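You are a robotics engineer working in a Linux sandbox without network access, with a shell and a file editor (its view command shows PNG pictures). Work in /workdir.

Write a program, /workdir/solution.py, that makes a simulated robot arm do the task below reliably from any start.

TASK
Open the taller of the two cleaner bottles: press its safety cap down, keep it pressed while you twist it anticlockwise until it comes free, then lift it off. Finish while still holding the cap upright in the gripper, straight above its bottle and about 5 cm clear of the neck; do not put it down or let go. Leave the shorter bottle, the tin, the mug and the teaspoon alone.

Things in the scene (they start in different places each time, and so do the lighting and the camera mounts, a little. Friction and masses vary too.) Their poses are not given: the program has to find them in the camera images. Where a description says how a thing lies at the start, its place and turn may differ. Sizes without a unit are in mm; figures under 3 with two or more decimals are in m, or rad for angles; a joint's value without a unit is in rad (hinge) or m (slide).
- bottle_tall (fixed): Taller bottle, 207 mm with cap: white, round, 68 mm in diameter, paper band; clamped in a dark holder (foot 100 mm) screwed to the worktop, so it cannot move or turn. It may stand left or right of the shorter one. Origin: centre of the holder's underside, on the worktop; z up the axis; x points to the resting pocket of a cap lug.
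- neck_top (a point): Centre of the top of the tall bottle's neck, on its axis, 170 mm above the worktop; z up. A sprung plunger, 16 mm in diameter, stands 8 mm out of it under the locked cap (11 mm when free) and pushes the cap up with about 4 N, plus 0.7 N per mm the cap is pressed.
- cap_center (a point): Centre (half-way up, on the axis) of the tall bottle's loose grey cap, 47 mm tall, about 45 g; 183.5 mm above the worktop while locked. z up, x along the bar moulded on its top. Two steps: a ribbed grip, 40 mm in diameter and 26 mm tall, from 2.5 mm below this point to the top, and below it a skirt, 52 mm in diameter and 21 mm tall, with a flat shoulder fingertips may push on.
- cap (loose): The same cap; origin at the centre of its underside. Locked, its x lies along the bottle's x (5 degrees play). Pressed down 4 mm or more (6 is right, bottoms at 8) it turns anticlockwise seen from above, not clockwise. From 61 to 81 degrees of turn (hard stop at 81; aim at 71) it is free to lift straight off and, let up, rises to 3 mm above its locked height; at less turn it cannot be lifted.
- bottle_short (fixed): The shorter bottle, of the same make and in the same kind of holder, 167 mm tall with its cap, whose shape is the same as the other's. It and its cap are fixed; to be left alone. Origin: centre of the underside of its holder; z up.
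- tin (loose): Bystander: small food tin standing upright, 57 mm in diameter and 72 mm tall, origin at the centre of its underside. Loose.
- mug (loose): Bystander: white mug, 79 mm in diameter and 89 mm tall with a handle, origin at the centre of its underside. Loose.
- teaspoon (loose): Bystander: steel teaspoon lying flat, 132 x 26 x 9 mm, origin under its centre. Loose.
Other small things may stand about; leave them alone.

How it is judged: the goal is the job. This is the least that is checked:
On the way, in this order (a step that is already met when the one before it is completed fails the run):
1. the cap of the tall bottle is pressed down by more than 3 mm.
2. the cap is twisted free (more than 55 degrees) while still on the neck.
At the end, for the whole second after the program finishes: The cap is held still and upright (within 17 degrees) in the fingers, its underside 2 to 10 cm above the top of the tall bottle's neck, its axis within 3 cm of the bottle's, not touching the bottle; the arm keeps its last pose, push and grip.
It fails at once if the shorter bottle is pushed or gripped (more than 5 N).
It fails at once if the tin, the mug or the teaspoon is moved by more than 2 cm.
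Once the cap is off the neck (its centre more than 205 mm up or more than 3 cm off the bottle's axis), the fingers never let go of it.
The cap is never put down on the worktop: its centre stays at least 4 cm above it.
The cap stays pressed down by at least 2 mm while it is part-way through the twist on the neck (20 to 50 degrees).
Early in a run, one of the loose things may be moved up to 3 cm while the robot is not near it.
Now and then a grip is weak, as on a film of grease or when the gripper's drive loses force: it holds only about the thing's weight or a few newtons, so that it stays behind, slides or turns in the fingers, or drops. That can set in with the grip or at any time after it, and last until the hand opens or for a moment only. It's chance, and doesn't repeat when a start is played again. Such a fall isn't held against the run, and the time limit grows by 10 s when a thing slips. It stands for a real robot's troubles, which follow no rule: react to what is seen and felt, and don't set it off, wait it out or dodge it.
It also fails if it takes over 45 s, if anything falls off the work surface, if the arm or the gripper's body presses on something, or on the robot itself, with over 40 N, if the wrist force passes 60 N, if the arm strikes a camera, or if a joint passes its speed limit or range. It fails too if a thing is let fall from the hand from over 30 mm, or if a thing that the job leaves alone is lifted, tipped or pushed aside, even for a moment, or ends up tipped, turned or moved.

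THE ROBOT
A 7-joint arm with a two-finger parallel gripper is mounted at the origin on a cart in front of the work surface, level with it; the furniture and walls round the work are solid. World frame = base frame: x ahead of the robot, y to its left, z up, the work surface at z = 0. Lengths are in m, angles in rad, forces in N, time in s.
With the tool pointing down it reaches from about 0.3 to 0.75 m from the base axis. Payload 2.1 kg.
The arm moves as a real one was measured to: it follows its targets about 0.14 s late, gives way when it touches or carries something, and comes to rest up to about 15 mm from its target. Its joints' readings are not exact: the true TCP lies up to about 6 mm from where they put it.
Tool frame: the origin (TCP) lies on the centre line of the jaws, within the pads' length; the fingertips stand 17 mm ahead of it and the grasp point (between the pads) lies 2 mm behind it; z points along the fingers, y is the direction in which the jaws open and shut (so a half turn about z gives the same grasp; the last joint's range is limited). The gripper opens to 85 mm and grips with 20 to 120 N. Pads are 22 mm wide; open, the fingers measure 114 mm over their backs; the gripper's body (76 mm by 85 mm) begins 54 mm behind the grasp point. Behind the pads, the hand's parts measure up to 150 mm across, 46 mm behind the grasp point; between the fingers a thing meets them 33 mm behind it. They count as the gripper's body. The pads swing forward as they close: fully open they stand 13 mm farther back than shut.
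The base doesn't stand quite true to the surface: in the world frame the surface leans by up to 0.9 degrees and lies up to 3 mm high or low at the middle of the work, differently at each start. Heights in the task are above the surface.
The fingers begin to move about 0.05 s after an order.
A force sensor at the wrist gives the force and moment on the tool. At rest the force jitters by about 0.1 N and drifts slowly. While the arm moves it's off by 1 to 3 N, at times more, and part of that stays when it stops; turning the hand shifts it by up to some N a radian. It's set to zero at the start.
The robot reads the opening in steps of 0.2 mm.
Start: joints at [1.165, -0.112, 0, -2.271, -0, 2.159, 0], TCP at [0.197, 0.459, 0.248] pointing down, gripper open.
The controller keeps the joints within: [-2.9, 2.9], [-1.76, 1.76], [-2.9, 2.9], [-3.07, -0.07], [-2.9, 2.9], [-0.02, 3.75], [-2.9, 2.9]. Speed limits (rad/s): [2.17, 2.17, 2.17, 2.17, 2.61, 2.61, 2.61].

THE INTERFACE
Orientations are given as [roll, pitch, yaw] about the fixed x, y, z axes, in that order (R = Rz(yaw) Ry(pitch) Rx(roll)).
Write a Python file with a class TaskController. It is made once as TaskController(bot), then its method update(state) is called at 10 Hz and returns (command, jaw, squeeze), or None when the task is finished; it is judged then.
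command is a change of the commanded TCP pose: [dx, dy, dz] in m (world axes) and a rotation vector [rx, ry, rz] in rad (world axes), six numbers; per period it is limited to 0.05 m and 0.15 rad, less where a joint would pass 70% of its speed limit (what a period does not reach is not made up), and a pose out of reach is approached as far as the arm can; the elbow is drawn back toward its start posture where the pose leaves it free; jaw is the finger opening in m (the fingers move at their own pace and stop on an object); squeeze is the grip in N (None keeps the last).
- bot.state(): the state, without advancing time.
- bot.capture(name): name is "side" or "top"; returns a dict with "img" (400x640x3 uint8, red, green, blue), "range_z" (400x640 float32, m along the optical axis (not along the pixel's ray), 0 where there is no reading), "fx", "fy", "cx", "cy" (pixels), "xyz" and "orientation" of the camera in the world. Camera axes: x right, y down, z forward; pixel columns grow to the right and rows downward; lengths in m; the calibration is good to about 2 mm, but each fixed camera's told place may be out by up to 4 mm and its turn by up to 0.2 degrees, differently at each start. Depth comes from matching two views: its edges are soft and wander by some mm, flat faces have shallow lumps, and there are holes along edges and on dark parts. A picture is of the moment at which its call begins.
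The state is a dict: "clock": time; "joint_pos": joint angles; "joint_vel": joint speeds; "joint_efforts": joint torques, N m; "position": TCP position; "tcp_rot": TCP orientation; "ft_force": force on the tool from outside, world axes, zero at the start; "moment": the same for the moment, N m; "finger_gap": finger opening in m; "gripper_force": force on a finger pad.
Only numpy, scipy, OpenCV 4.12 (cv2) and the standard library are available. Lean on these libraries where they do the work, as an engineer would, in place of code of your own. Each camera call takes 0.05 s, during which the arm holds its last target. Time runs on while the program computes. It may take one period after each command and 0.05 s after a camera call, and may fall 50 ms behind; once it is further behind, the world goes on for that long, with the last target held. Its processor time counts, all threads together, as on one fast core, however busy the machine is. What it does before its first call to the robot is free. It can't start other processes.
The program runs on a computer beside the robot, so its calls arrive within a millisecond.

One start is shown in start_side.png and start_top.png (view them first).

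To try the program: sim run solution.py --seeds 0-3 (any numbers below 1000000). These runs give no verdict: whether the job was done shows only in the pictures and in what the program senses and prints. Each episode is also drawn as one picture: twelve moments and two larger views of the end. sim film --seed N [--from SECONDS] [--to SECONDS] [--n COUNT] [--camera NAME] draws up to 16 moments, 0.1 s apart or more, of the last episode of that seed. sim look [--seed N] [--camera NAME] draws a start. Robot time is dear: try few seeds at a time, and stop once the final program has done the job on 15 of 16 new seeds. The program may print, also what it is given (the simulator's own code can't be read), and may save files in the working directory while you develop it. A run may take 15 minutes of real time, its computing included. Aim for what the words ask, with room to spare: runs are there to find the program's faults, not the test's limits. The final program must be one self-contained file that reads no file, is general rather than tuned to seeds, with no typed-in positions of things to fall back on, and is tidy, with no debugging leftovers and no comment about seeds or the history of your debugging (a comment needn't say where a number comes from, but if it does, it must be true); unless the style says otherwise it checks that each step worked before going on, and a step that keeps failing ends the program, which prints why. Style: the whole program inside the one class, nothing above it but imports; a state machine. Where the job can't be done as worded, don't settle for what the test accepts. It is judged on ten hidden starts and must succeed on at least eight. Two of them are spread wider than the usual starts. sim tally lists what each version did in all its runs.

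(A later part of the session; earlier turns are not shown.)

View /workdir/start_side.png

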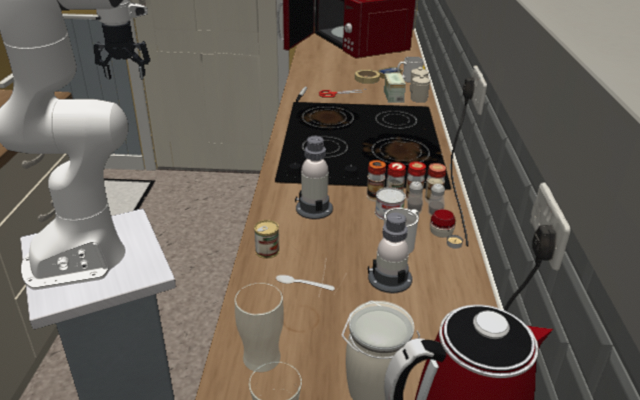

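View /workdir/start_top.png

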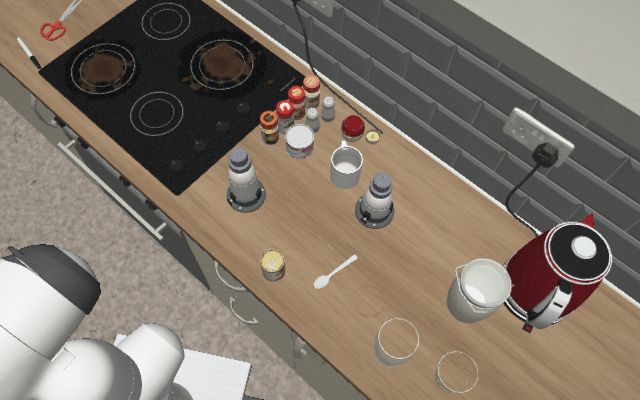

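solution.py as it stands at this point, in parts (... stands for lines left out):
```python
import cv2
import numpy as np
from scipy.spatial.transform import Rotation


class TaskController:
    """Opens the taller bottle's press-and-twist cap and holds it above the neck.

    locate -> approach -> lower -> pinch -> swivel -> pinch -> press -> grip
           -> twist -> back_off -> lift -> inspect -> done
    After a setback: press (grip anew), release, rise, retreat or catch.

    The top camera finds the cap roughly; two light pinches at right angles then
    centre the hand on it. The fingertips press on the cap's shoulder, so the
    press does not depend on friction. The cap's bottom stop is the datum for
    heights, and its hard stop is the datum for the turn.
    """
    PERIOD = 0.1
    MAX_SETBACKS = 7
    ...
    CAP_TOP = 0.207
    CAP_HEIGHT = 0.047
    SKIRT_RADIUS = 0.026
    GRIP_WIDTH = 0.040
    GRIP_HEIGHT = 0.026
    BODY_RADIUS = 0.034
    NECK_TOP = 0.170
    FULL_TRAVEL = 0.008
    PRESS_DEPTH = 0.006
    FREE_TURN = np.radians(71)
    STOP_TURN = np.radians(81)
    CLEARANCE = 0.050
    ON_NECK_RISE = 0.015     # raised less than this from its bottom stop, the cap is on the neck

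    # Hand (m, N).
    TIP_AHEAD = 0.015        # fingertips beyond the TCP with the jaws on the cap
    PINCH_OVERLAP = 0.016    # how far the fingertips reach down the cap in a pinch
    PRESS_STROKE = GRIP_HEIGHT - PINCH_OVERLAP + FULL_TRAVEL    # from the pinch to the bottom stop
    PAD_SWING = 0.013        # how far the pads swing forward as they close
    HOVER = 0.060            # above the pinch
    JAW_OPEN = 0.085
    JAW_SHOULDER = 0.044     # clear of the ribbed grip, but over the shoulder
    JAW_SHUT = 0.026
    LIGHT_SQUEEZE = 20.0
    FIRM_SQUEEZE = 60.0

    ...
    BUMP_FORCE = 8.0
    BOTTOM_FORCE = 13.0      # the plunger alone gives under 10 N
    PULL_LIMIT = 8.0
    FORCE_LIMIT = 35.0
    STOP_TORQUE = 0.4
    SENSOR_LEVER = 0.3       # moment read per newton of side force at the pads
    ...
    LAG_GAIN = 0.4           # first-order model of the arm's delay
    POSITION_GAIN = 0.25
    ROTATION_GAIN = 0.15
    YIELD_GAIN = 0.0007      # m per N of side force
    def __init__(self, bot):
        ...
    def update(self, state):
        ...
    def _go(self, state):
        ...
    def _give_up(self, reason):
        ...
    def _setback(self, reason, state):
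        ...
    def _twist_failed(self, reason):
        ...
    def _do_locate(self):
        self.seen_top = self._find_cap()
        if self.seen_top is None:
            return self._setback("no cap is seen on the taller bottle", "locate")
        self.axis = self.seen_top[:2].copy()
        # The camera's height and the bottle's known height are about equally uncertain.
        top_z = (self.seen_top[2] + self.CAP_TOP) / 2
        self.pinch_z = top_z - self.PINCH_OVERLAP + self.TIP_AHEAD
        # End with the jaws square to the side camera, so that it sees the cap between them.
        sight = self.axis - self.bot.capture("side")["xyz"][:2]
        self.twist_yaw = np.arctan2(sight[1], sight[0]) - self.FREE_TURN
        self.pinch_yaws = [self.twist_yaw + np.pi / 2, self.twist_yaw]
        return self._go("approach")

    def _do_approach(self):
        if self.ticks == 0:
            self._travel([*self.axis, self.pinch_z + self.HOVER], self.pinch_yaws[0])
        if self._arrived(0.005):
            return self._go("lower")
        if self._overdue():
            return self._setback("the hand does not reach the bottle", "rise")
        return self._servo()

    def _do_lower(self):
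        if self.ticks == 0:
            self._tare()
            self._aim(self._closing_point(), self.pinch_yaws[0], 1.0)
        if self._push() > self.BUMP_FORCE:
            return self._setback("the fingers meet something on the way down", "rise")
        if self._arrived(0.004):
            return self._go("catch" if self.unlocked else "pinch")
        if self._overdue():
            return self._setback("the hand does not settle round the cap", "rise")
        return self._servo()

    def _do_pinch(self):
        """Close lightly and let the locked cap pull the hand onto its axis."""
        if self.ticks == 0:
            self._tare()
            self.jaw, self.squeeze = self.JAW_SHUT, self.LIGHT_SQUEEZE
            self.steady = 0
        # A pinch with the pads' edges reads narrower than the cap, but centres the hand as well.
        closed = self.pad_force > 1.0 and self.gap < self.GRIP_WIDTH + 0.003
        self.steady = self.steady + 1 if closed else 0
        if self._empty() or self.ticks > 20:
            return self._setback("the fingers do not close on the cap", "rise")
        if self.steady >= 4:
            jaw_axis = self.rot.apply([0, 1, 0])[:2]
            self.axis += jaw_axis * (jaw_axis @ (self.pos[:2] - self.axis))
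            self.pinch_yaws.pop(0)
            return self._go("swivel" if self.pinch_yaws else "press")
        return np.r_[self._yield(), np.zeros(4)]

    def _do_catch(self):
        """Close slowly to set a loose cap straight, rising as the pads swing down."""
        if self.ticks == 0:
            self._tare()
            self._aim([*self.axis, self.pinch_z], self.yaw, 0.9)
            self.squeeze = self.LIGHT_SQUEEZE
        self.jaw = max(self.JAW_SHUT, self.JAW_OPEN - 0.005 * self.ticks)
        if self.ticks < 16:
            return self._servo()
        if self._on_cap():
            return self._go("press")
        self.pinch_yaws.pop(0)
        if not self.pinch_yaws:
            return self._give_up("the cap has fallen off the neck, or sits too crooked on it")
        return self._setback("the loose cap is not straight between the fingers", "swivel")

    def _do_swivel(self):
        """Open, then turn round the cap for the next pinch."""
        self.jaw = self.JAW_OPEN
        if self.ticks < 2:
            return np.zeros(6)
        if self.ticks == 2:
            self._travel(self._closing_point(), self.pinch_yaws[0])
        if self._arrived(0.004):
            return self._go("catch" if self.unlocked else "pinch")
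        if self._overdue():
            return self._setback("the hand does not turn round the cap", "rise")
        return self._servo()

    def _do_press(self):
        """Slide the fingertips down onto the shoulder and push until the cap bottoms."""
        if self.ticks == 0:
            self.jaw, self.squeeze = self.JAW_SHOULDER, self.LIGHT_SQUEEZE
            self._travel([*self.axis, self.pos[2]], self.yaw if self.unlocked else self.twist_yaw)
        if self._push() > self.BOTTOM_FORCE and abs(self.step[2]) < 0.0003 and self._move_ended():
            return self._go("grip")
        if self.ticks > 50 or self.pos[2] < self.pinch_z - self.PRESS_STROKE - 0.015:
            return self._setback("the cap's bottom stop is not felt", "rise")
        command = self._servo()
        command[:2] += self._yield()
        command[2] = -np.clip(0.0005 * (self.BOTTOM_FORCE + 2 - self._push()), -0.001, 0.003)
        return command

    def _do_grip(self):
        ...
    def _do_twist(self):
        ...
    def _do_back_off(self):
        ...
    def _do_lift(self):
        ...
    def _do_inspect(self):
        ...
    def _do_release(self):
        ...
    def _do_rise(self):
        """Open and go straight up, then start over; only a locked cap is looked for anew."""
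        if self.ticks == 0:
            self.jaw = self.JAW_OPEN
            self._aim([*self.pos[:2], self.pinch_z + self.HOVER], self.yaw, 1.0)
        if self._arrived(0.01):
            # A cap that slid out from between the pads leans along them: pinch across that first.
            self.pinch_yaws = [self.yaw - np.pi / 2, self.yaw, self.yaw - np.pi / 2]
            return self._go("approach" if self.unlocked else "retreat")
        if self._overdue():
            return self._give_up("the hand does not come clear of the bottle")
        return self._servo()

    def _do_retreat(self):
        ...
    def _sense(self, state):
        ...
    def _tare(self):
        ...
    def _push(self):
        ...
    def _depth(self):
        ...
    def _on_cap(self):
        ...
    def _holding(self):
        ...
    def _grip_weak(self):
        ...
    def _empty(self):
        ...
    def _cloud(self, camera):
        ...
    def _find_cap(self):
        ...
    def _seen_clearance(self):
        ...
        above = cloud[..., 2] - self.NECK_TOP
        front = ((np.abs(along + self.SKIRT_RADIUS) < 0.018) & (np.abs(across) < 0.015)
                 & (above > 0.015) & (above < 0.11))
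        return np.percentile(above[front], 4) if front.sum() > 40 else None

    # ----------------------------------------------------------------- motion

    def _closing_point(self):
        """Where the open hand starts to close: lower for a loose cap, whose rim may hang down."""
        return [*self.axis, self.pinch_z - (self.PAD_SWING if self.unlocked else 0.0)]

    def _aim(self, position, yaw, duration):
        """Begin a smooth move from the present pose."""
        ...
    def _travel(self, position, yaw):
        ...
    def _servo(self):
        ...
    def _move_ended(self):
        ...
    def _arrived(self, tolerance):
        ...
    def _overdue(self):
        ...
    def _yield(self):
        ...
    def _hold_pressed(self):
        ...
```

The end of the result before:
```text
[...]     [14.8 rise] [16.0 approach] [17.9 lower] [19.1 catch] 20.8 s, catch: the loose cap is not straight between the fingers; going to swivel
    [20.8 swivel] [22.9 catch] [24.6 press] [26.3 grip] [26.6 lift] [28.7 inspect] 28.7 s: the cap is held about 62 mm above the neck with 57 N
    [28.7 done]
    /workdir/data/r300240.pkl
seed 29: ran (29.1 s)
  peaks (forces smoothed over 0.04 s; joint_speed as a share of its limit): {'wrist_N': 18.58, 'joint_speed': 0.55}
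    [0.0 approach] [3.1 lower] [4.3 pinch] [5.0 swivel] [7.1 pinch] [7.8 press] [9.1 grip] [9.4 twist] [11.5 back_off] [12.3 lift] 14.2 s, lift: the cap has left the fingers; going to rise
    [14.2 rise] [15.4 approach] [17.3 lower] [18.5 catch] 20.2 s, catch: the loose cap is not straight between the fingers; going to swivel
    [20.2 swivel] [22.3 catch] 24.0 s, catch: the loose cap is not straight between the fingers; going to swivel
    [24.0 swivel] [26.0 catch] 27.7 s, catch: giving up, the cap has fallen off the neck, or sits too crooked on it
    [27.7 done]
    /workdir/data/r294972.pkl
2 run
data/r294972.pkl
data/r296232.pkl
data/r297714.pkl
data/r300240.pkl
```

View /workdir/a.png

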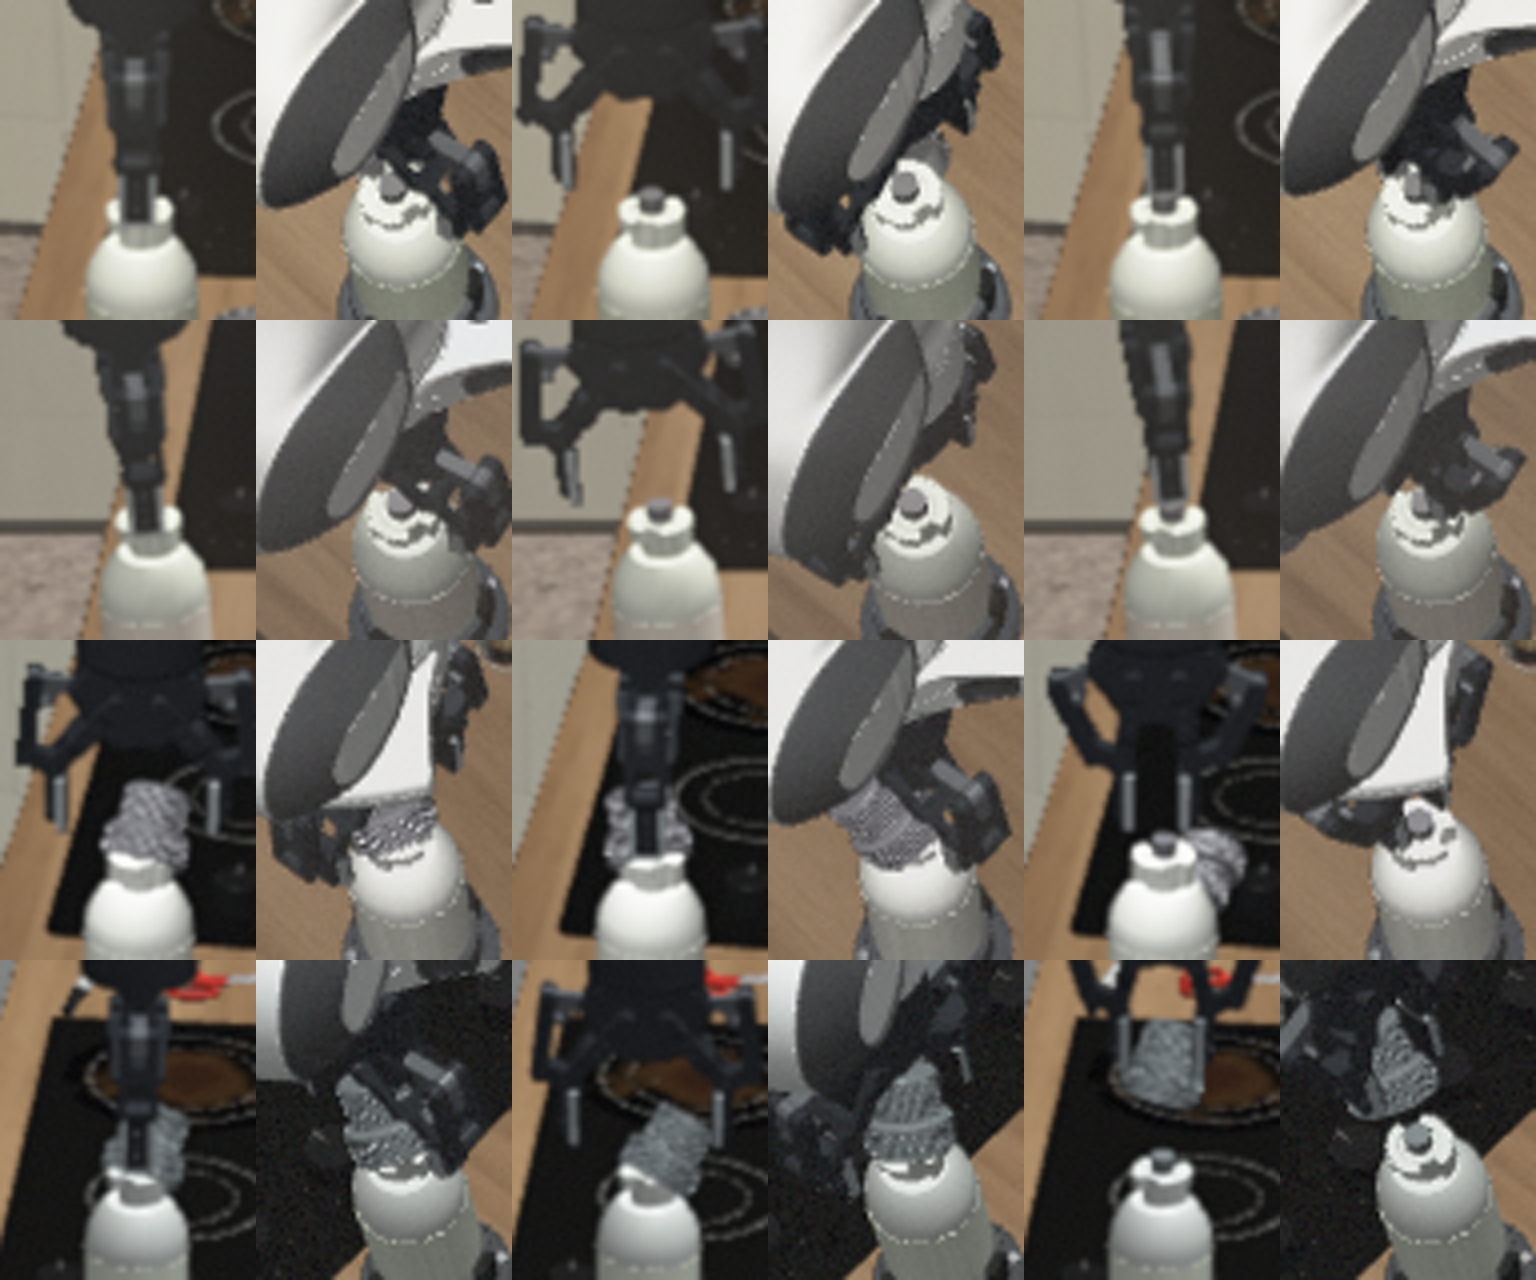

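```bash
cd /workdir; python3 - <<'E'
s=open('solution.py').read()
def rep(a,b,n=1):
    global s
    assert s.count(a)==n,a
    s=s.replace(a,b)
a=s.index('    def _do_catch');b=s.index('    def _do_swivel');s=s[:a]+s[b:]
a=s.index('    def _closing_point');b=s.index('    def _aim(');s=s[:a]+s[b:]
rep('self._closing_point()','[*self.axis, self.pinch_z]',2)
rep('"catch" if self.unlocked else "pinch"','"pinch"',2)
rep('''    PAD_SWING = 0.013        # how far the pads swing forward as they close
''','')
rep("release, rise, retreat or catch.","release, rise or retreat.")
rep('''        if self._empty() or self.ticks > 20:
            return self._setback("the fingers do not close on the cap", "rise")
        if self.steady >= 4:
            jaw_axis = self.rot.apply([0, 1, 0])[:2]
            self.axis += jaw_axis * (jaw_axis @ (self.pos[:2] - self.axis))
''','''        if self._empty() or self.ticks > 20:
            if self.unlocked:
                return self._give_up("the cap has fallen off the neck, or sits crooked on it")
            return self._setback("the fingers do not close on the cap", "rise")
        if self.steady >= 4:
            if not self.unlocked:
                jaw_axis = self.rot.apply([0, 1, 0])[:2]
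                self.axis += jaw_axis * (jaw_axis @ (self.pos[:2] - self.axis))
''')
rep('''and self._move_ended():
            return self._go("grip")
''','''and self._move_ended():
            if self.unlocked and self._depth() < 0:
                return self._give_up("the loose cap sits crooked on the neck")
            return self._go("grip")
''')
rep('''        self.pinch_yaws = [self.twist_yaw + np.pi / 2, self.twist_yaw]
        return self._go("approach")''','''        return self._go("approach")''')
rep('''        if self.ticks == 0:
            self._travel([*self.axis, self.pinch_z + self.HOVER]''','''        if self.ticks == 0:
            self.pinch_yaws = [self.twist_yaw + np.pi / 2, self.twist_yaw]
            self._travel([*self.axis, self.pinch_z + self.HOVER]''')
rep('''            # A cap that slid out from between the pads leans along them: pinch across that first.
            self.pinch_yaws = [self.yaw - np.pi / 2, self.yaw, self.yaw - np.pi / 2]
''','')
open('solution.py','w').write(s)
E
cat solution.py; sed -i '/def _do_catch/,$d' inj.txt
rm -f data/r*; t(){ (cat solution.py wrap.txt; echo "MODE='$1';H=$3"; cat inj.txt) > dev.py; echo "== $1"; sim run dev.py --seeds $2 | grep -v 'drawn\|printed'; };  t behind 30-31 0
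```

```text
import cv2
import numpy as np
from scipy.spatial.transform import Rotation


class TaskController:
    """Opens the taller bottle's press-and-twist cap and holds it above the neck.

    locate -> approach -> lower -> pinch -> swivel -> pinch -> press -> grip
           -> twist -> back_off -> lift -> inspect -> done
    After a setback: press (grip anew), release, rise or retreat.

    The top camera finds the cap roughly; two light pinches at right angles then
    centre the hand on it. The fingertips press on the cap's shoulder, so the
    press does not depend on friction. The cap's bottom stop is the datum for
    heights, and its hard stop is the datum for the turn.
    """

    PERIOD = 0.1
    MAX_SETBACKS = 7

    # Cap and bottle (m, rad).
    CAP_TOP = 0.207
    CAP_HEIGHT = 0.047
    SKIRT_RADIUS = 0.026
    GRIP_WIDTH = 0.040
    GRIP_HEIGHT = 0.026
    BODY_RADIUS = 0.034
    NECK_TOP = 0.170
    FULL_TRAVEL = 0.008
    PRESS_DEPTH = 0.006
    FREE_TURN = np.radians(71)
    STOP_TURN = np.radians(81)
    CLEARANCE = 0.050
    ON_NECK_RISE = 0.015     # raised less than this from its bottom stop, the cap is on the neck

    # Hand (m, N).
    TIP_AHEAD = 0.015        # fingertips beyond the TCP with the jaws on the cap
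    PINCH_OVERLAP = 0.016    # how far the fingertips reach down the cap in a pinch
    PRESS_STROKE = GRIP_HEIGHT - PINCH_OVERLAP + FULL_TRAVEL    # from the pinch to the bottom stop
    HOVER = 0.060            # above the pinch
    JAW_OPEN = 0.085
    JAW_SHOULDER = 0.044     # clear of the ribbed grip, but over the shoulder
    JAW_SHUT = 0.026
    LIGHT_SQUEEZE = 20.0
    FIRM_SQUEEZE = 60.0

    # Contact (N, N m, m).
    BUMP_FORCE = 8.0
    BOTTOM_FORCE = 13.0      # the plunger alone gives under 10 N
    PULL_LIMIT = 8.0
    FORCE_LIMIT = 35.0
    STOP_TORQUE = 0.4
    SENSOR_LEVER = 0.3       # moment read per newton of side force at the pads

    # Servo gains, per period.
    LAG_GAIN = 0.4           # first-order model of the arm's delay
    POSITION_GAIN = 0.25
    ROTATION_GAIN = 0.15
    YIELD_GAIN = 0.0007      # m per N of side force

    def __init__(self, bot):
        self.bot = bot
        state = bot.state()
        self.pos = np.array(state["position"], float)
        self._sense(state)
        self._tare()
        self._aim(self.pos, self.yaw, self.PERIOD)
        self.home, self.home_yaw = self.pos.copy(), self.yaw
        self.jaw, self.squeeze = self.JAW_OPEN, self.LIGHT_SQUEEZE
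        self.state, self.ticks = "locate", 0
        self.setbacks = 0
        self.failed_twists = 0
        self.turned = 0.0        # anticlockwise turn of the hand over all twists
        self.unlocked = False

    def update(self, state):
        self._sense(state)
        if np.linalg.norm(self.force) > self.FORCE_LIMIT:
            self._give_up("the wrist force is too high")
        while self.state != "done":
            command = getattr(self, "_do_" + self.state)()
            if command is not None:
                self.ticks += 1
                return command, self.jaw, self.squeeze
        return None

    # ------------------------------------------------------------ transitions

    def _go(self, state):
        self.state, self.ticks = state, 0

    def _give_up(self, reason):
        print(f"{self.clock:.1f} s, {self.state}: giving up, {reason}")
        return self._go("done")

    def _setback(self, reason, state):
        self.setbacks += 1
        if self.setbacks > self.MAX_SETBACKS:
            return self._give_up(reason)
        print(f"{self.clock:.1f} s, {self.state}: {reason}; going to {state}")
        return self._go(state)

    def _twist_failed(self, reason):
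        """Grip anew with the cap kept pressed; if that has been tried, open the hand wide."""
        self.failed_twists += 1
        return self._setback(reason, "press" if self.failed_twists == 1 else "release")

    # ----------------------------------------------------------------- states
    # A state returns this period's command, or None once it has handed over.

    def _do_locate(self):
        self.seen_top = self._find_cap()
        if self.seen_top is None:
            return self._setback("no cap is seen on the taller bottle", "locate")
        self.axis = self.seen_top[:2].copy()
        # The camera's height and the bottle's known height are about equally uncertain.
        top_z = (self.seen_top[2] + self.CAP_TOP) / 2
        self.pinch_z = top_z - self.PINCH_OVERLAP + self.TIP_AHEAD
        # End with the jaws square to the side camera, so that it sees the cap between them.
        sight = self.axis - self.bot.capture("side")["xyz"][:2]
        self.twist_yaw = np.arctan2(sight[1], sight[0]) - self.FREE_TURN
        return self._go("approach")

    def _do_approach(self):
        if self.ticks == 0:
            self.pinch_yaws = [self.twist_yaw + np.pi / 2, self.twist_yaw]
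            self._travel([*self.axis, self.pinch_z + self.HOVER], self.pinch_yaws[0])
        if self._arrived(0.005):
            return self._go("lower")
        if self._overdue():
            return self._setback("the hand does not reach the bottle", "rise")
        return self._servo()

    def _do_lower(self):
        if self.ticks == 0:
            self._tare()
            self._aim([*self.axis, self.pinch_z], self.pinch_yaws[0], 1.0)
        if self._push() > self.BUMP_FORCE:
            return self._setback("the fingers meet something on the way down", "rise")
        if self._arrived(0.004):
            return self._go("pinch")
        if self._overdue():
            return self._setback("the hand does not settle round the cap", "rise")
        return self._servo()

    def _do_pinch(self):
        """Close lightly and let the locked cap pull the hand onto its axis."""
        if self.ticks == 0:
            self._tare()
            self.jaw, self.squeeze = self.JAW_SHUT, self.LIGHT_SQUEEZE
            self.steady = 0
        # A pinch with the pads' edges reads narrower than the cap, but centres the hand as well.
        closed = self.pad_force > 1.0 and self.gap < self.GRIP_WIDTH + 0.003
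        self.steady = self.steady + 1 if closed else 0
        if self._empty() or self.ticks > 20:
            if self.unlocked:
                return self._give_up("the cap has fallen off the neck, or sits crooked on it")
            return self._setback("the fingers do not close on the cap", "rise")
        if self.steady >= 4:
            if not self.unlocked:
                jaw_axis = self.rot.apply([0, 1, 0])[:2]
                self.axis += jaw_axis * (jaw_axis @ (self.pos[:2] - self.axis))
            self.pinch_yaws.pop(0)
            return self._go("swivel" if self.pinch_yaws else "press")
        return np.r_[self._yield(), np.zeros(4)]

    def _do_swivel(self):
        """Open, then turn round the cap for the next pinch."""
        self.jaw = self.JAW_OPEN
        if self.ticks < 2:
            return np.zeros(6)
        if self.ticks == 2:
            self._travel([*self.axis, self.pinch_z], self.pinch_yaws[0])
        if self._arrived(0.004):
            return self._go("pinch")
        if self._overdue():
            return self._setback("the hand does not turn round the cap", "rise")
        return self._servo()

    def _do_press(self):
        """Slide the fingertips down onto the shoulder and push until the cap bottoms."""
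        if self.ticks == 0:
            self.jaw, self.squeeze = self.JAW_SHOULDER, self.LIGHT_SQUEEZE
            self._travel([*self.axis, self.pos[2]], self.yaw if self.unlocked else self.twist_yaw)
        if self._push() > self.BOTTOM_FORCE and abs(self.step[2]) < 0.0003 and self._move_ended():
            if self.unlocked and self._depth() < 0:
                return self._give_up("the loose cap sits crooked on the neck")
            return self._go("grip")
        if self.ticks > 50 or self.pos[2] < self.pinch_z - self.PRESS_STROKE - 0.015:
            return self._setback("the cap's bottom stop is not felt", "rise")
        command = self._servo()
        command[:2] += self._yield()
        command[2] = -np.clip(0.0005 * (self.BOTTOM_FORCE + 2 - self._push()), -0.001, 0.003)
        return command

    def _do_grip(self):
        self.jaw, self.squeeze = self.JAW_SHUT, self.FIRM_SQUEEZE
        if self.ticks >= 3 and self._holding():
            if not self.unlocked:
                self.axis, self.bottom_z = self.pos[:2].copy(), self.pos[2]
                self.pinch_z = self.bottom_z + self.PRESS_STROKE
            underside = self.CAP_TOP - self.CAP_HEIGHT - self.FULL_TRAVEL
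            self.hold_z = self.bottom_z + self.NECK_TOP + self.CLEARANCE - underside
            return self._go("lift" if self.unlocked else "twist")
        if self.ticks > 6:
            return self._setback("the grip is not firm", "release")
        return np.r_[self._yield(), np.zeros(4)]

    def _do_twist(self):
        """Turn, pressed, until the hard stop shows that the cap has come round with the hand."""
        if self.ticks == 0:
            self.start_yaw, self.turned_before = self.yaw, self.turned
        turn = self.yaw - self.start_yaw
        self.turned = self.turned_before + turn
        if self.moment_zero[2] - self.moment[2] > self.STOP_TORQUE:
            if self.turned < self.FREE_TURN:
                return self._twist_failed("the cap jams short of its stop")
            return self._go("back_off")
        if self._grip_weak():
            return self._setback("the grip has weakened", "press")
        if turn > self.STOP_TURN + np.radians(20):
            return self._twist_failed("the cap slips in the fingers")
        if self.ticks > 70:
            return self._twist_failed("the cap does not stay pressed")
        command = self._hold_pressed()
        if self._depth() > self.PRESS_DEPTH - 0.0015:
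            command[5] = 0.08 if self.turned < self.FREE_TURN - np.radians(5) else 0.04
        return command

    def _do_back_off(self):
        """Turn back from the hard stop to the middle of the free range."""
        if self.ticks == 0:
            self.goal_yaw = self.yaw - (self.STOP_TURN - self.FREE_TURN)
        error = self.goal_yaw - self.yaw
        if self._grip_weak():
            return self._setback("the grip has weakened", "press")
        if self.ticks > 25:
            return self._twist_failed("the cap does not turn back from its stop")
        if error > -np.radians(1):
            self.unlocked = True
            return self._go("lift")
        command = self._hold_pressed()
        command[5] = 0.3 * error
        return command

    def _do_lift(self):
        if self.ticks == 0:
            duration = max(0.8, abs(self.hold_z - self.pos[2]) / 0.032)
            self._aim([*self.axis, self.hold_z], self.yaw, duration)
        if self._empty():
            return self._setback("the cap has left the fingers", "rise")
        if self.pos[2] - self.bottom_z < self.ON_NECK_RISE:
            if self._push() < -self.PULL_LIMIT:
                self.unlocked = False
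                return self._twist_failed("the cap is still caught")
            if self._grip_weak():
                return self._setback("the grip has weakened", "press")
        if self._arrived(0.004):
            return self._go("inspect")
        if self._overdue():
            return self._give_up("the hand does not rise")
        command = self._servo()
        command[:2] += self._yield()
        return command

    def _do_inspect(self):
        """Confirm by touch and by sight that the cap is held at the right height."""
        if self._empty():
            return self._setback("the cap has left the fingers", "rise")
        clearance = self._seen_clearance()
        if clearance is None or not self._on_cap():
            if self.ticks > 10:
                return self._give_up("the cap cannot be confirmed in the fingers")
            return np.zeros(6)
        if clearance < self.CLEARANCE - 0.010:
            self.hold_z += min(self.CLEARANCE - clearance, self.GRIP_HEIGHT)
            return self._setback("the cap has slid down in the fingers", "lift")
        print(f"{self.clock:.1f} s: the cap is held about {clearance * 1000:.0f} mm above the neck "
              f"with {self.pad_force:.0f} N")
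        return self._go("done")

    def _do_release(self):
        """Take the load off the fingertips, so that they can open past the shoulder."""
        self.jaw = self.JAW_SHOULDER
        if self._push() < 3.0 or self.ticks > 15:
            self.pinch_yaws = [self.yaw if self.unlocked else self.twist_yaw]
            return self._go("swivel")
        return np.r_[self._yield(), 0.004, np.zeros(3)]

    def _do_rise(self):
        """Open and go straight up, then start over; only a locked cap is looked for anew."""
        if self.ticks == 0:
            self.jaw = self.JAW_OPEN
            self._aim([*self.pos[:2], self.pinch_z + self.HOVER], self.yaw, 1.0)
        if self._arrived(0.01):
            return self._go("approach" if self.unlocked else "retreat")
        if self._overdue():
            return self._give_up("the hand does not come clear of the bottle")
        return self._servo()

    def _do_retreat(self):
        """Go back to the start pose, out of the top camera's way."""
        if self.ticks == 0:
            self._travel(self.home, self.home_yaw)
        if self._arrived(0.02):
            return self._go("locate")
        if self._overdue():
            return self._give_up("the hand does not get back to its start")
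        return self._servo()

    # ------------------------------------------------------------------ touch

    def _sense(self, state):
        position = np.array(state["position"], float)
        self.step, self.pos = position - self.pos, position
        self.clock = state["clock"]
        self.rot = Rotation.from_euler("xyz", state["tcp_rot"])
        self.yaw = state["tcp_rot"][2]
        self.force = np.array(state["ft_force"], float)
        self.moment = np.array(state["moment"], float)
        self.gap = state["finger_gap"]
        self.pad_force = state["gripper_force"]
        if self._holding():
            self.last_held = self.clock

    def _tare(self):
        self.force_zero, self.moment_zero = self.force.copy(), self.moment.copy()

    def _push(self):
        return self.force[2] - self.force_zero[2]

    def _depth(self):
        return self.FULL_TRAVEL - (self.pos[2] - self.bottom_z)

    def _on_cap(self):
        return abs(self.gap - self.GRIP_WIDTH) < 0.003 and self.pad_force > 0.1

    def _holding(self):
        return self._on_cap() and self.pad_force > 0.5 * self.FIRM_SQUEEZE

    def _grip_weak(self):
        return self.clock - self.last_held > 1.5 * self.PERIOD

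    def _empty(self):
        return self.gap < self.JAW_SHUT + 0.003

    # ------------------------------------------------------------------ sight

    def _cloud(self, camera):
        """World point of every pixel (NaN without a reading), and the camera's place."""
        shot = self.bot.capture(camera)
        depth = cv2.medianBlur(shot["range_z"], 3)
        depth = np.where(depth > 0, depth, np.nan)
        rows, cols = np.indices(depth.shape)
        rays = np.dstack([(cols - shot["cx"]) / shot["fx"], (rows - shot["cy"]) / shot["fy"],
                          np.ones(depth.shape)])
        to_world = Rotation.from_euler("xyz", shot["orientation"]).as_matrix()
        return (rays * depth[..., None]) @ to_world.T + shot["xyz"], np.asarray(shot["xyz"])

    def _find_cap(self):
        """Centre of the cap's top: a small flat disc, at the right height, over a bottle's body."""
        cloud, _ = self._cloud("top")
        height = cloud[..., 2]
        body = cloud[(height > 0.06) & (height < 0.11)][:, :2]
        tall = (height > self.CAP_TOP - 0.022).astype(np.uint8)
        count, labels, stats, _ = cv2.connectedComponentsWithStats(tall)
        best, best_support = None, 20
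        for label in range(1, count):
            if not 60 < stats[label, cv2.CC_STAT_AREA] < 2000:
                continue
            points = cloud[labels == label]
            face = points[points[:, 2] > np.percentile(points[:, 2], 90) - 0.008]
            centre = np.r_[face[:, :2].mean(axis=0), np.median(face[:, 2])]
            radius = np.percentile(np.linalg.norm(face[:, :2] - centre[:2], axis=1), 90)
            off_wall = np.linalg.norm(body - centre[:2], axis=1) - self.BODY_RADIUS
            support = np.sum(np.abs(off_wall) < 0.010)
            if (abs(centre[2] - self.CAP_TOP) < 0.018 and 0.010 < radius < 0.028
                    and 0.25 < np.linalg.norm(centre[:2]) < 0.85 and support > best_support):
                best, best_support = centre, support
        return best

    def _seen_clearance(self):
        """Height of the lifted cap's underside over the neck, or None if it is not seen."""
        cloud, eye = self._cloud("side")
        ahead = self.seen_top[:2] - eye[:2]
        ahead /= np.linalg.norm(ahead)
        offset = cloud[..., :2] - self.seen_top[:2]
        along, across = offset @ ahead, offset @ [-ahead[1], ahead[0]]
        above = cloud[..., 2] - self.NECK_TOP
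        front = ((np.abs(along + self.SKIRT_RADIUS) < 0.018) & (np.abs(across) < 0.015)
                 & (above > 0.015) & (above < 0.11))
        return np.percentile(above[front], 4) if front.sum() > 40 else None

    # ----------------------------------------------------------------- motion

    def _aim(self, position, yaw, duration):
        """Begin a smooth move from the present pose."""
        self.goal, self.goal_yaw = np.array(position, float), yaw
        self.origin = np.r_[self.pos, self.yaw]
        self.reference, self.expected = self.origin.copy(), self.origin.copy()
        self.move_ticks, self.move_tick = max(1, round(duration / self.PERIOD)), 0

    def _travel(self, position, yaw):
        distance = np.linalg.norm(np.asarray(position) - self.pos)
        self._aim(position, yaw, max(0.6, distance / 0.28, abs(yaw - self.yaw) / 0.95))

    def _servo(self):
        """Next step of the move, plus a correction for the arm's standing error."""
        self.expected += self.LAG_GAIN * (self.reference - self.expected)
        self.move_tick += 1
        s = min(1.0, self.move_tick / self.move_ticks)
        span = np.r_[self.goal, self.goal_yaw] - self.origin
        reference = self.origin + s * s * (3 - 2 * s) * span
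        advance, self.reference = reference - self.reference, reference
        upright = Rotation.from_euler("xyz", [np.pi, 0, self.expected[3]])
        shift = np.clip(self.POSITION_GAIN * (self.expected[:3] - self.pos), -0.003, 0.003)
        turn = np.clip(self.ROTATION_GAIN * (upright * self.rot.inv()).as_rotvec(), -0.01, 0.01)
        return np.r_[advance[:3] + shift, turn + [0, 0, advance[3]]]

    def _move_ended(self):
        return self.move_tick > self.move_ticks + 1

    def _arrived(self, tolerance):
        return (self._move_ended()
                and np.linalg.norm(self.goal - self.pos) < tolerance
                and np.linalg.norm(self.step) < tolerance / 3
                and abs(self.goal_yaw - self.yaw) < 0.04)

    def _overdue(self):
        return self.move_tick > self.move_ticks + 30

    def _yield(self):
        """Sideways step that sheds the side force, which is read from the moment (less noisy)."""
        moment = self.moment - self.moment_zero
        side_force = np.array([-moment[1], moment[0]]) / self.SENSOR_LEVER
        return np.clip(self.YIELD_GAIN * side_force, -0.003, 0.003)

    def _hold_pressed(self):
        """Step that eases the cap from its bottom stop towards the proper depth."""
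        ease = np.clip(0.5 * (self._depth() - self.PRESS_DEPTH), -0.002, 0.001)
        return np.r_[self._yield(), ease, np.zeros(3)]
== behind
seed 30: ran (26.45 s)
  peaks (forces smoothed over 0.04 s; joint_speed as a share of its limit): {'wrist_N': 19.7, 'joint_speed': 0.53}
    [0.0 approach] [3.2 lower] [4.4 pinch] [5.1 swivel] [7.2 pinch] [7.9 press] [9.4 grip] [9.7 twist] [11.8 back_off] [12.5 lift] 14.1 s, lift: the cap has left the fingers; going to rise
    [14.1 rise] [15.3 approach] [16.1 lower] [17.4 pinch] [18.1 swivel] [20.2 pinch] [20.9 press] [22.4 grip] [22.7 lift] [25.0 inspect] 25.0 s: the cap is held about 54 mm above the neck with 61 N
    [25.0 done]
    /workdir/data/r298804.pkl
seed 31: ran (27.45 s)
  peaks (forces smoothed over 0.04 s; joint_speed as a share of its limit): {'wrist_N': 17.09, 'joint_speed': 0.52}
    [0.0 approach] [4.1 lower] [5.3 pinch] [6.0 swivel] [8.1 pinch] [8.8 press] [10.4 grip] [10.7 twist] [12.7 back_off] [13.5 lift] 15.2 s, lift: the cap has left the fingers; going to rise
    [15.2 rise] [16.4 approach] [17.2 lower] [18.4 pinch] [19.1 swivel] [21.2 pinch] [21.9 press] [23.4 grip] [23.7 lift] [26.0 inspect] 26.0 s: the cap is held about 54 mm above the neck with 61 N
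    [26.0 done]
    /workdir/data/r303101.pkl
2 run
```

```bash
cd /workdir; python3 - <<'E'
s=open('solution.py').read()
def rep(a,b,n=1):
    global s
    assert s.count(a)==n,a
    s=s.replace(a,b)
rep('''        if self.pos[2] - self.bottom_z < self.ON_NECK_RISE:
            if self._push() < -self.PULL_LIMIT:
                self.unlocked = False
                return self._twist_failed("the cap is still caught")
            if self._grip_weak():
                return self._setback("the grip has weakened", "press")
''','''        # Gripping anew opens the fingers, so it is done only while the cap is on the neck.
        rise = self.pos[2] - self.bottom_z
        if rise < self.ON_NECK_RISE and self._push() < -self.PULL_LIMIT:
            self.unlocked = False
            return self._twist_failed("the cap is still caught")
        if rise < self.PLUNGER_RISE and self._grip_weak():
            return self._setback("the grip has weakened", "press")
''')
rep('''    ON_NECK_RISE = 0.015     # raised less than this from its bottom stop, the cap is on the neck
''','''    PLUNGER_RISE = 0.011     # up to this height over its bottom stop, the plunger bears the cap
    ON_NECK_RISE = 0.015     # and up to this height the cap is still round the neck
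''')
rep('''        clearance = self._seen_clearance()
        if clearance is None or not self._on_cap():
            if self.ticks > 10:
''','''        if np.linalg.norm(self.step) > 0.0003 and self.ticks < 10:
            return np.zeros(6)
        clearance = self._seen_clearance()
        if clearance is None or not self._on_cap():
            if self.ticks > 15:
''')
rep("that the cap is held at the right height.","that the cap is held, at rest, at the right height.")
open('solution.py','w').write(s)
E
(cat solution.py wrap.txt; cat <<'E'
_B2=TaskController
class TaskController(_B2):
    on=False;done=False
    def update(s,st):
        if not s.done and s.state=='lift' and s.pos[2]-s.bottom_z>.006: s.on=s.done=True
        if s.jaw>.04: s.on=False
        return super().update(dict(st,gripper_force=5.) if s.on else st)
E
) > dev.py; sim run dev.py --seeds 32 | grep -v drawn; sim run solution.py --seeds 100-107
```

```text
seed 32: ran (19.45 s)
  peaks (forces smoothed over 0.04 s; joint_speed as a share of its limit): {'wrist_N': 19.35, 'joint_speed': 0.54}
  printed:
    [0.0 approach] [3.8 lower] [5.0 pinch] [5.7 swivel] [7.8 pinch] [8.5 press] [10.4 grip] [10.7 twist] [12.7 back_off] [13.4 lift] 14.1 s, lift: the grip has weakened; going to press
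    [14.1 press] [15.4 grip] [15.7 lift] [18.0 inspect] 18.0 s: the cap is held about 59 mm above the neck with 62 N
    [18.0 done]
    /workdir/data/r300786.pkl
1 run
seed 100: ran (16.05 s)
  peaks (forces smoothed over 0.04 s; joint_speed as a share of its limit): {'wrist_N': 21.93, 'joint_speed': 0.53}
  printed:
    14.7 s: the cap is held about 52 mm above the neck with 62 N
seed 101: ran (17.05 s)
  peaks (forces smoothed over 0.04 s; joint_speed as a share of its limit): {'wrist_N': 15.31, 'joint_speed': 0.52}
  printed:
    15.7 s: the cap is held about 53 mm above the neck with 61 N
seed 102: ran (16.35 s)
  peaks (forces smoothed over 0.04 s; joint_speed as a share of its limit): {'wrist_N': 19.9, 'joint_speed': 0.53}
  printed:
    15.0 s: the cap is held about 46 mm above the neck with 63 N
seed 103: ran (17.75 s)
  peaks (forces smoothed over 0.04 s; joint_speed as a share of its limit): {'wrist_N': 17.14, 'joint_speed': 0.53}
  printed:
    16.4 s: the cap is held about 52 mm above the neck with 63 N
seed 104: ran (17.75 s)
  peaks (forces smoothed over 0.04 s; joint_speed as a share of its limit): {'wrist_N': 19.19, 'joint_speed': 0.54}
  printed:
    10.1 s, twist: the grip has weakened; going to press
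    16.4 s: the cap is held about 51 mm above the neck with 68 N
seed 105: ran (16.25 s)
  peaks (forces smoothed over 0.04 s; joint_speed as a share of its limit): {'wrist_N': 19.74, 'joint_speed': 0.54}
  printed:
    14.9 s: the cap is held about 58 mm above the neck with 62 N
seed 106: ran (18.95 s)
  peaks (forces smoothed over 0.04 s; joint_speed as a share of its limit): {'wrist_N': 19.58, 'joint_speed': 0.56}
  printed:
    11.3 s, twist: the grip has weakened; going to press
    17.6 s: the cap is held about 50 mm above the neck with 63 N
seed 107: ran (16.55 s)
  peaks (forces smoothed over 0.04 s; joint_speed as a share of its limit): {'wrist_N': 17.3, 'joint_speed': 0.53}
  printed:
    15.2 s: the cap is held about 50 mm above the neck with 62 N
seed 100 drawn, picture: /workdir/pics/film_48_100.png
seed 101 drawn, picture: /workdir/pics/film_48_101.png
seed 102 drawn, picture: /workdir/pics/film_48_102.png
seed 103 drawn, picture: /workdir/pics/film_48_103.png
seed 104 drawn, picture: /workdir/pics/film_48_104.png
seed 105 drawn, picture: /workdir/pics/film_48_105.png
seed 106 drawn, picture: /workdir/pics/film_48_106.png
seed 107 drawn, picture: /workdir/pics/film_48_107.png
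8 run
```

```bash
cd /workdir; sim run solution.py --seeds 108-115 | grep -v drawn; sim tally; python3 - <<'E'
import cv2,glob,numpy as np
T=[]
for s in range(100,116):
    im=cv2.imread(glob.glob(f'pics/film_*_{s}.png')[0])[675:,600:][60:340,170:450]
    im=cv2.resize(im,None,fx=1.6,fy=1.6,interpolation=cv2.INTER_CUBIC);cv2.putText(im,str(s),(5,25),0,.8,(0,255,255),2);T.append(im)
cv2.imwrite('a.png',np.vstack([np.hstack(T[i:i+4]) for i in range(0,16,4)]))
E
```

View /workdir/a.png

```text
seed 108: ran (16.25 s)
  peaks (forces smoothed over 0.04 s; joint_speed as a share of its limit): {'wrist_N': 21.05, 'joint_speed': 0.53}
  printed:
    14.9 s: the cap is held about 65 mm above the neck with 62 N
seed 109: ran (17.35 s)
  peaks (forces smoothed over 0.04 s; joint_speed as a share of its limit): {'wrist_N': 18.77, 'joint_speed': 0.53}
  printed:
    16.0 s: the cap is held about 57 mm above the neck with 62 N
seed 110: ran (23.55 s)
  peaks (forces smoothed over 0.04 s; joint_speed as a share of its limit): {'wrist_N': 19.52, 'joint_speed': 0.56}
  printed:
    13.3 s, twist: the grip has weakened; going to press
    22.2 s: the cap is held about 47 mm above the neck with 62 N
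seed 111: ran (16.25 s)
  peaks (forces smoothed over 0.04 s; joint_speed as a share of its limit): {'wrist_N': 20.76, 'joint_speed': 0.53}
  printed:
    14.9 s: the cap is held about 54 mm above the neck with 62 N
seed 112: ran (16.45 s)
  peaks (forces smoothed over 0.04 s; joint_speed as a share of its limit): {'wrist_N': 19.7, 'joint_speed': 0.53}
  printed:
    15.1 s: the cap is held about 52 mm above the neck with 63 N
seed 113: ran (18.15 s)
  peaks (forces smoothed over 0.04 s; joint_speed as a share of its limit): {'wrist_N': 18.83, 'joint_speed': 0.53}
  printed:
    10.3 s, twist: the grip has weakened; going to press
    16.8 s: the cap is held about 60 mm above the neck with 64 N
seed 114: ran (17.85 s)
  peaks (forces smoothed over 0.04 s; joint_speed as a share of its limit): {'wrist_N': 18.56, 'joint_speed': 0.52}
  printed:
    10.4 s, twist: the grip has weakened; going to press
    16.5 s: the cap is held about 61 mm above the neck with 62 N
seed 115: ran (17.95 s)
  peaks (forces smoothed over 0.04 s; joint_speed as a share of its limit): {'wrist_N': 19.64, 'joint_speed': 0.54}
  printed:
    10.3 s, twist: the grip has weakened; going to press
    16.6 s: the cap is held about 53 mm above the neck with 63 N
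8 run
versions 1-7: 23 runs
version 8, dev.py: 1 runs, on seeds 22; peak wrist force 18 N, highest fall 0 mm, largest shift of a thing to be left alone 0 mm
version 9, dev.py: 1 runs, on seeds 23; peak wrist force 23 N, highest fall 0 mm, largest shift of a thing to be left alone 0 mm
version 10, dev.py: 2 runs, on seeds 24-25; peak wrist force 22 N, highest fall 8 mm, largest shift of a thing to be left alone 0 mm
version 11, dev.py: 2 runs, on seeds 26-27; peak wrist force 20 N, highest fall 24 mm, largest shift of a thing to be left alone 0 mm
version 12, dev.py: 1 runs, on seeds 23; peak wrist force 23 N, highest fall 0 mm, largest shift of a thing to be left alone 0 mm
version 13, dev.py: 1 runs, on seeds 25; peak wrist force 22 N, highest fall 19 mm, largest shift of a thing to be left alone 0 mm
version 14, dev.py: 2 runs, on seeds 26-27; peak wrist force 20 N, highest fall 106 mm, largest shift of a thing to be left alone 0 mm
version 15, dev.py: 2 runs, on seeds 25-26; peak wrist force 22 N, highest fall 94 mm, largest shift of a thing to be left alone 0 mm
version 16, dev.py: 2 runs, on seeds 28-29; peak wrist force 20 N, highest fall 100 mm, largest shift of a thing to be left alone 0 mm
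version 17, dev.py: 2 runs, on seeds 30-31; peak wrist force 20 N, highest fall 0 mm, largest shift of a thing to be left alone 0 mm
version 18, dev.py: 1 runs, on seeds 32; peak wrist force 19 N, highest fall 0 mm, largest shift of a thing to be left alone 0 mm
version 19, solution.py as it stands: 16 runs, on seeds 100-115; peak wrist force 22 N, highest fall 0 mm, largest shift of a thing to be left alone 0 mm
```

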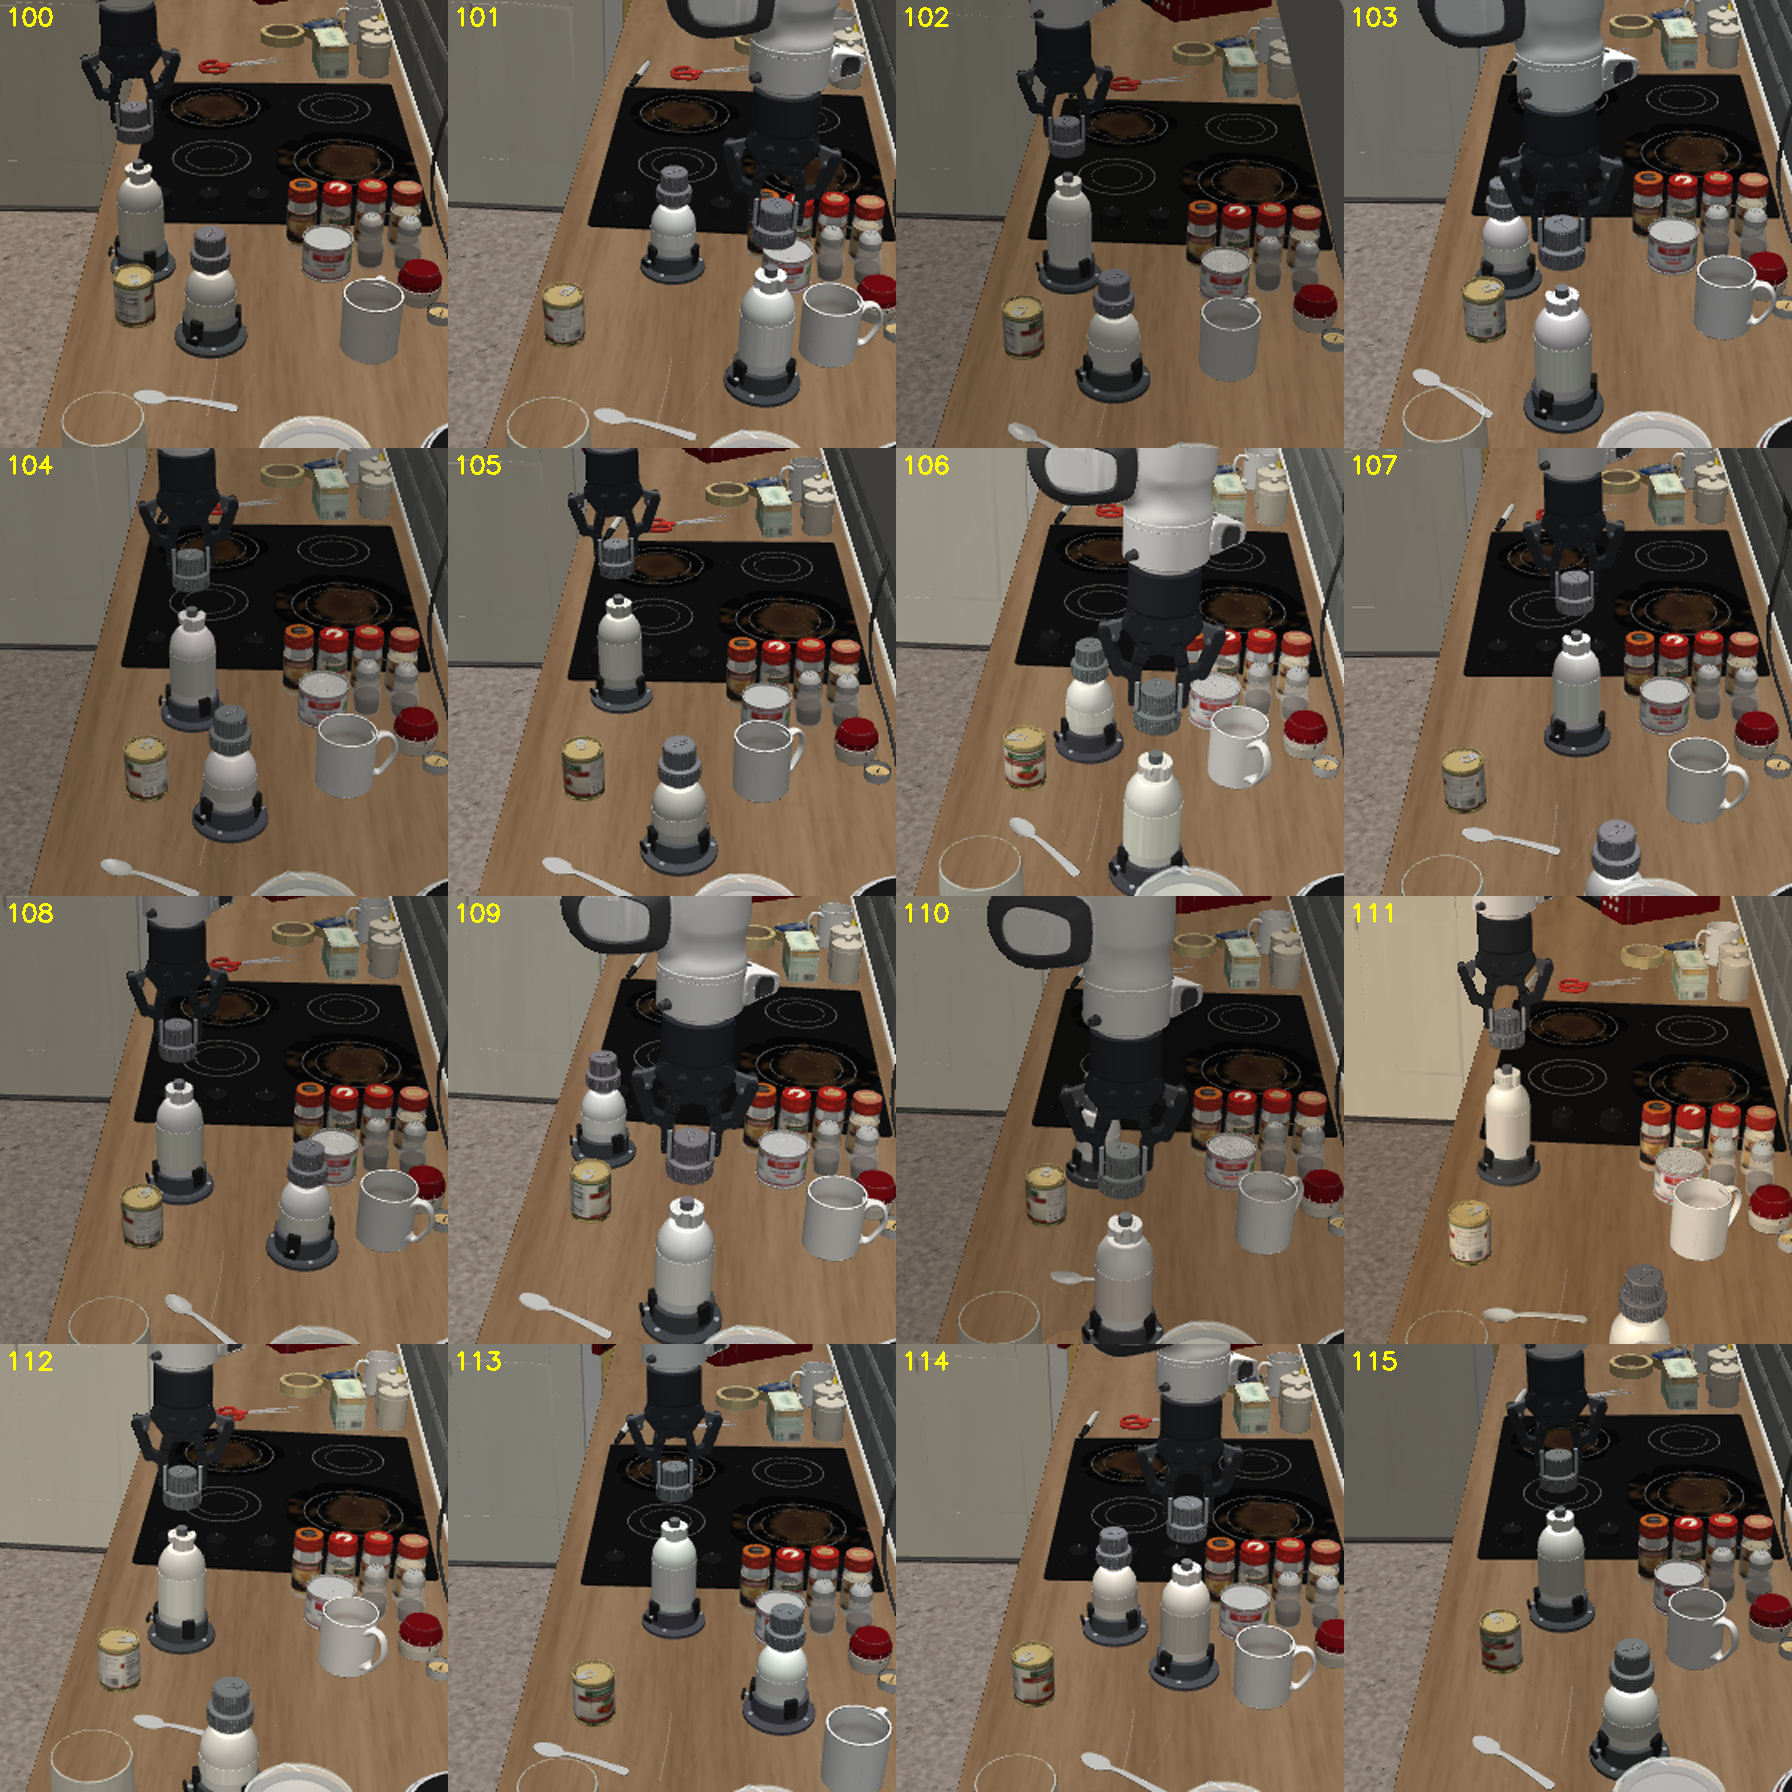

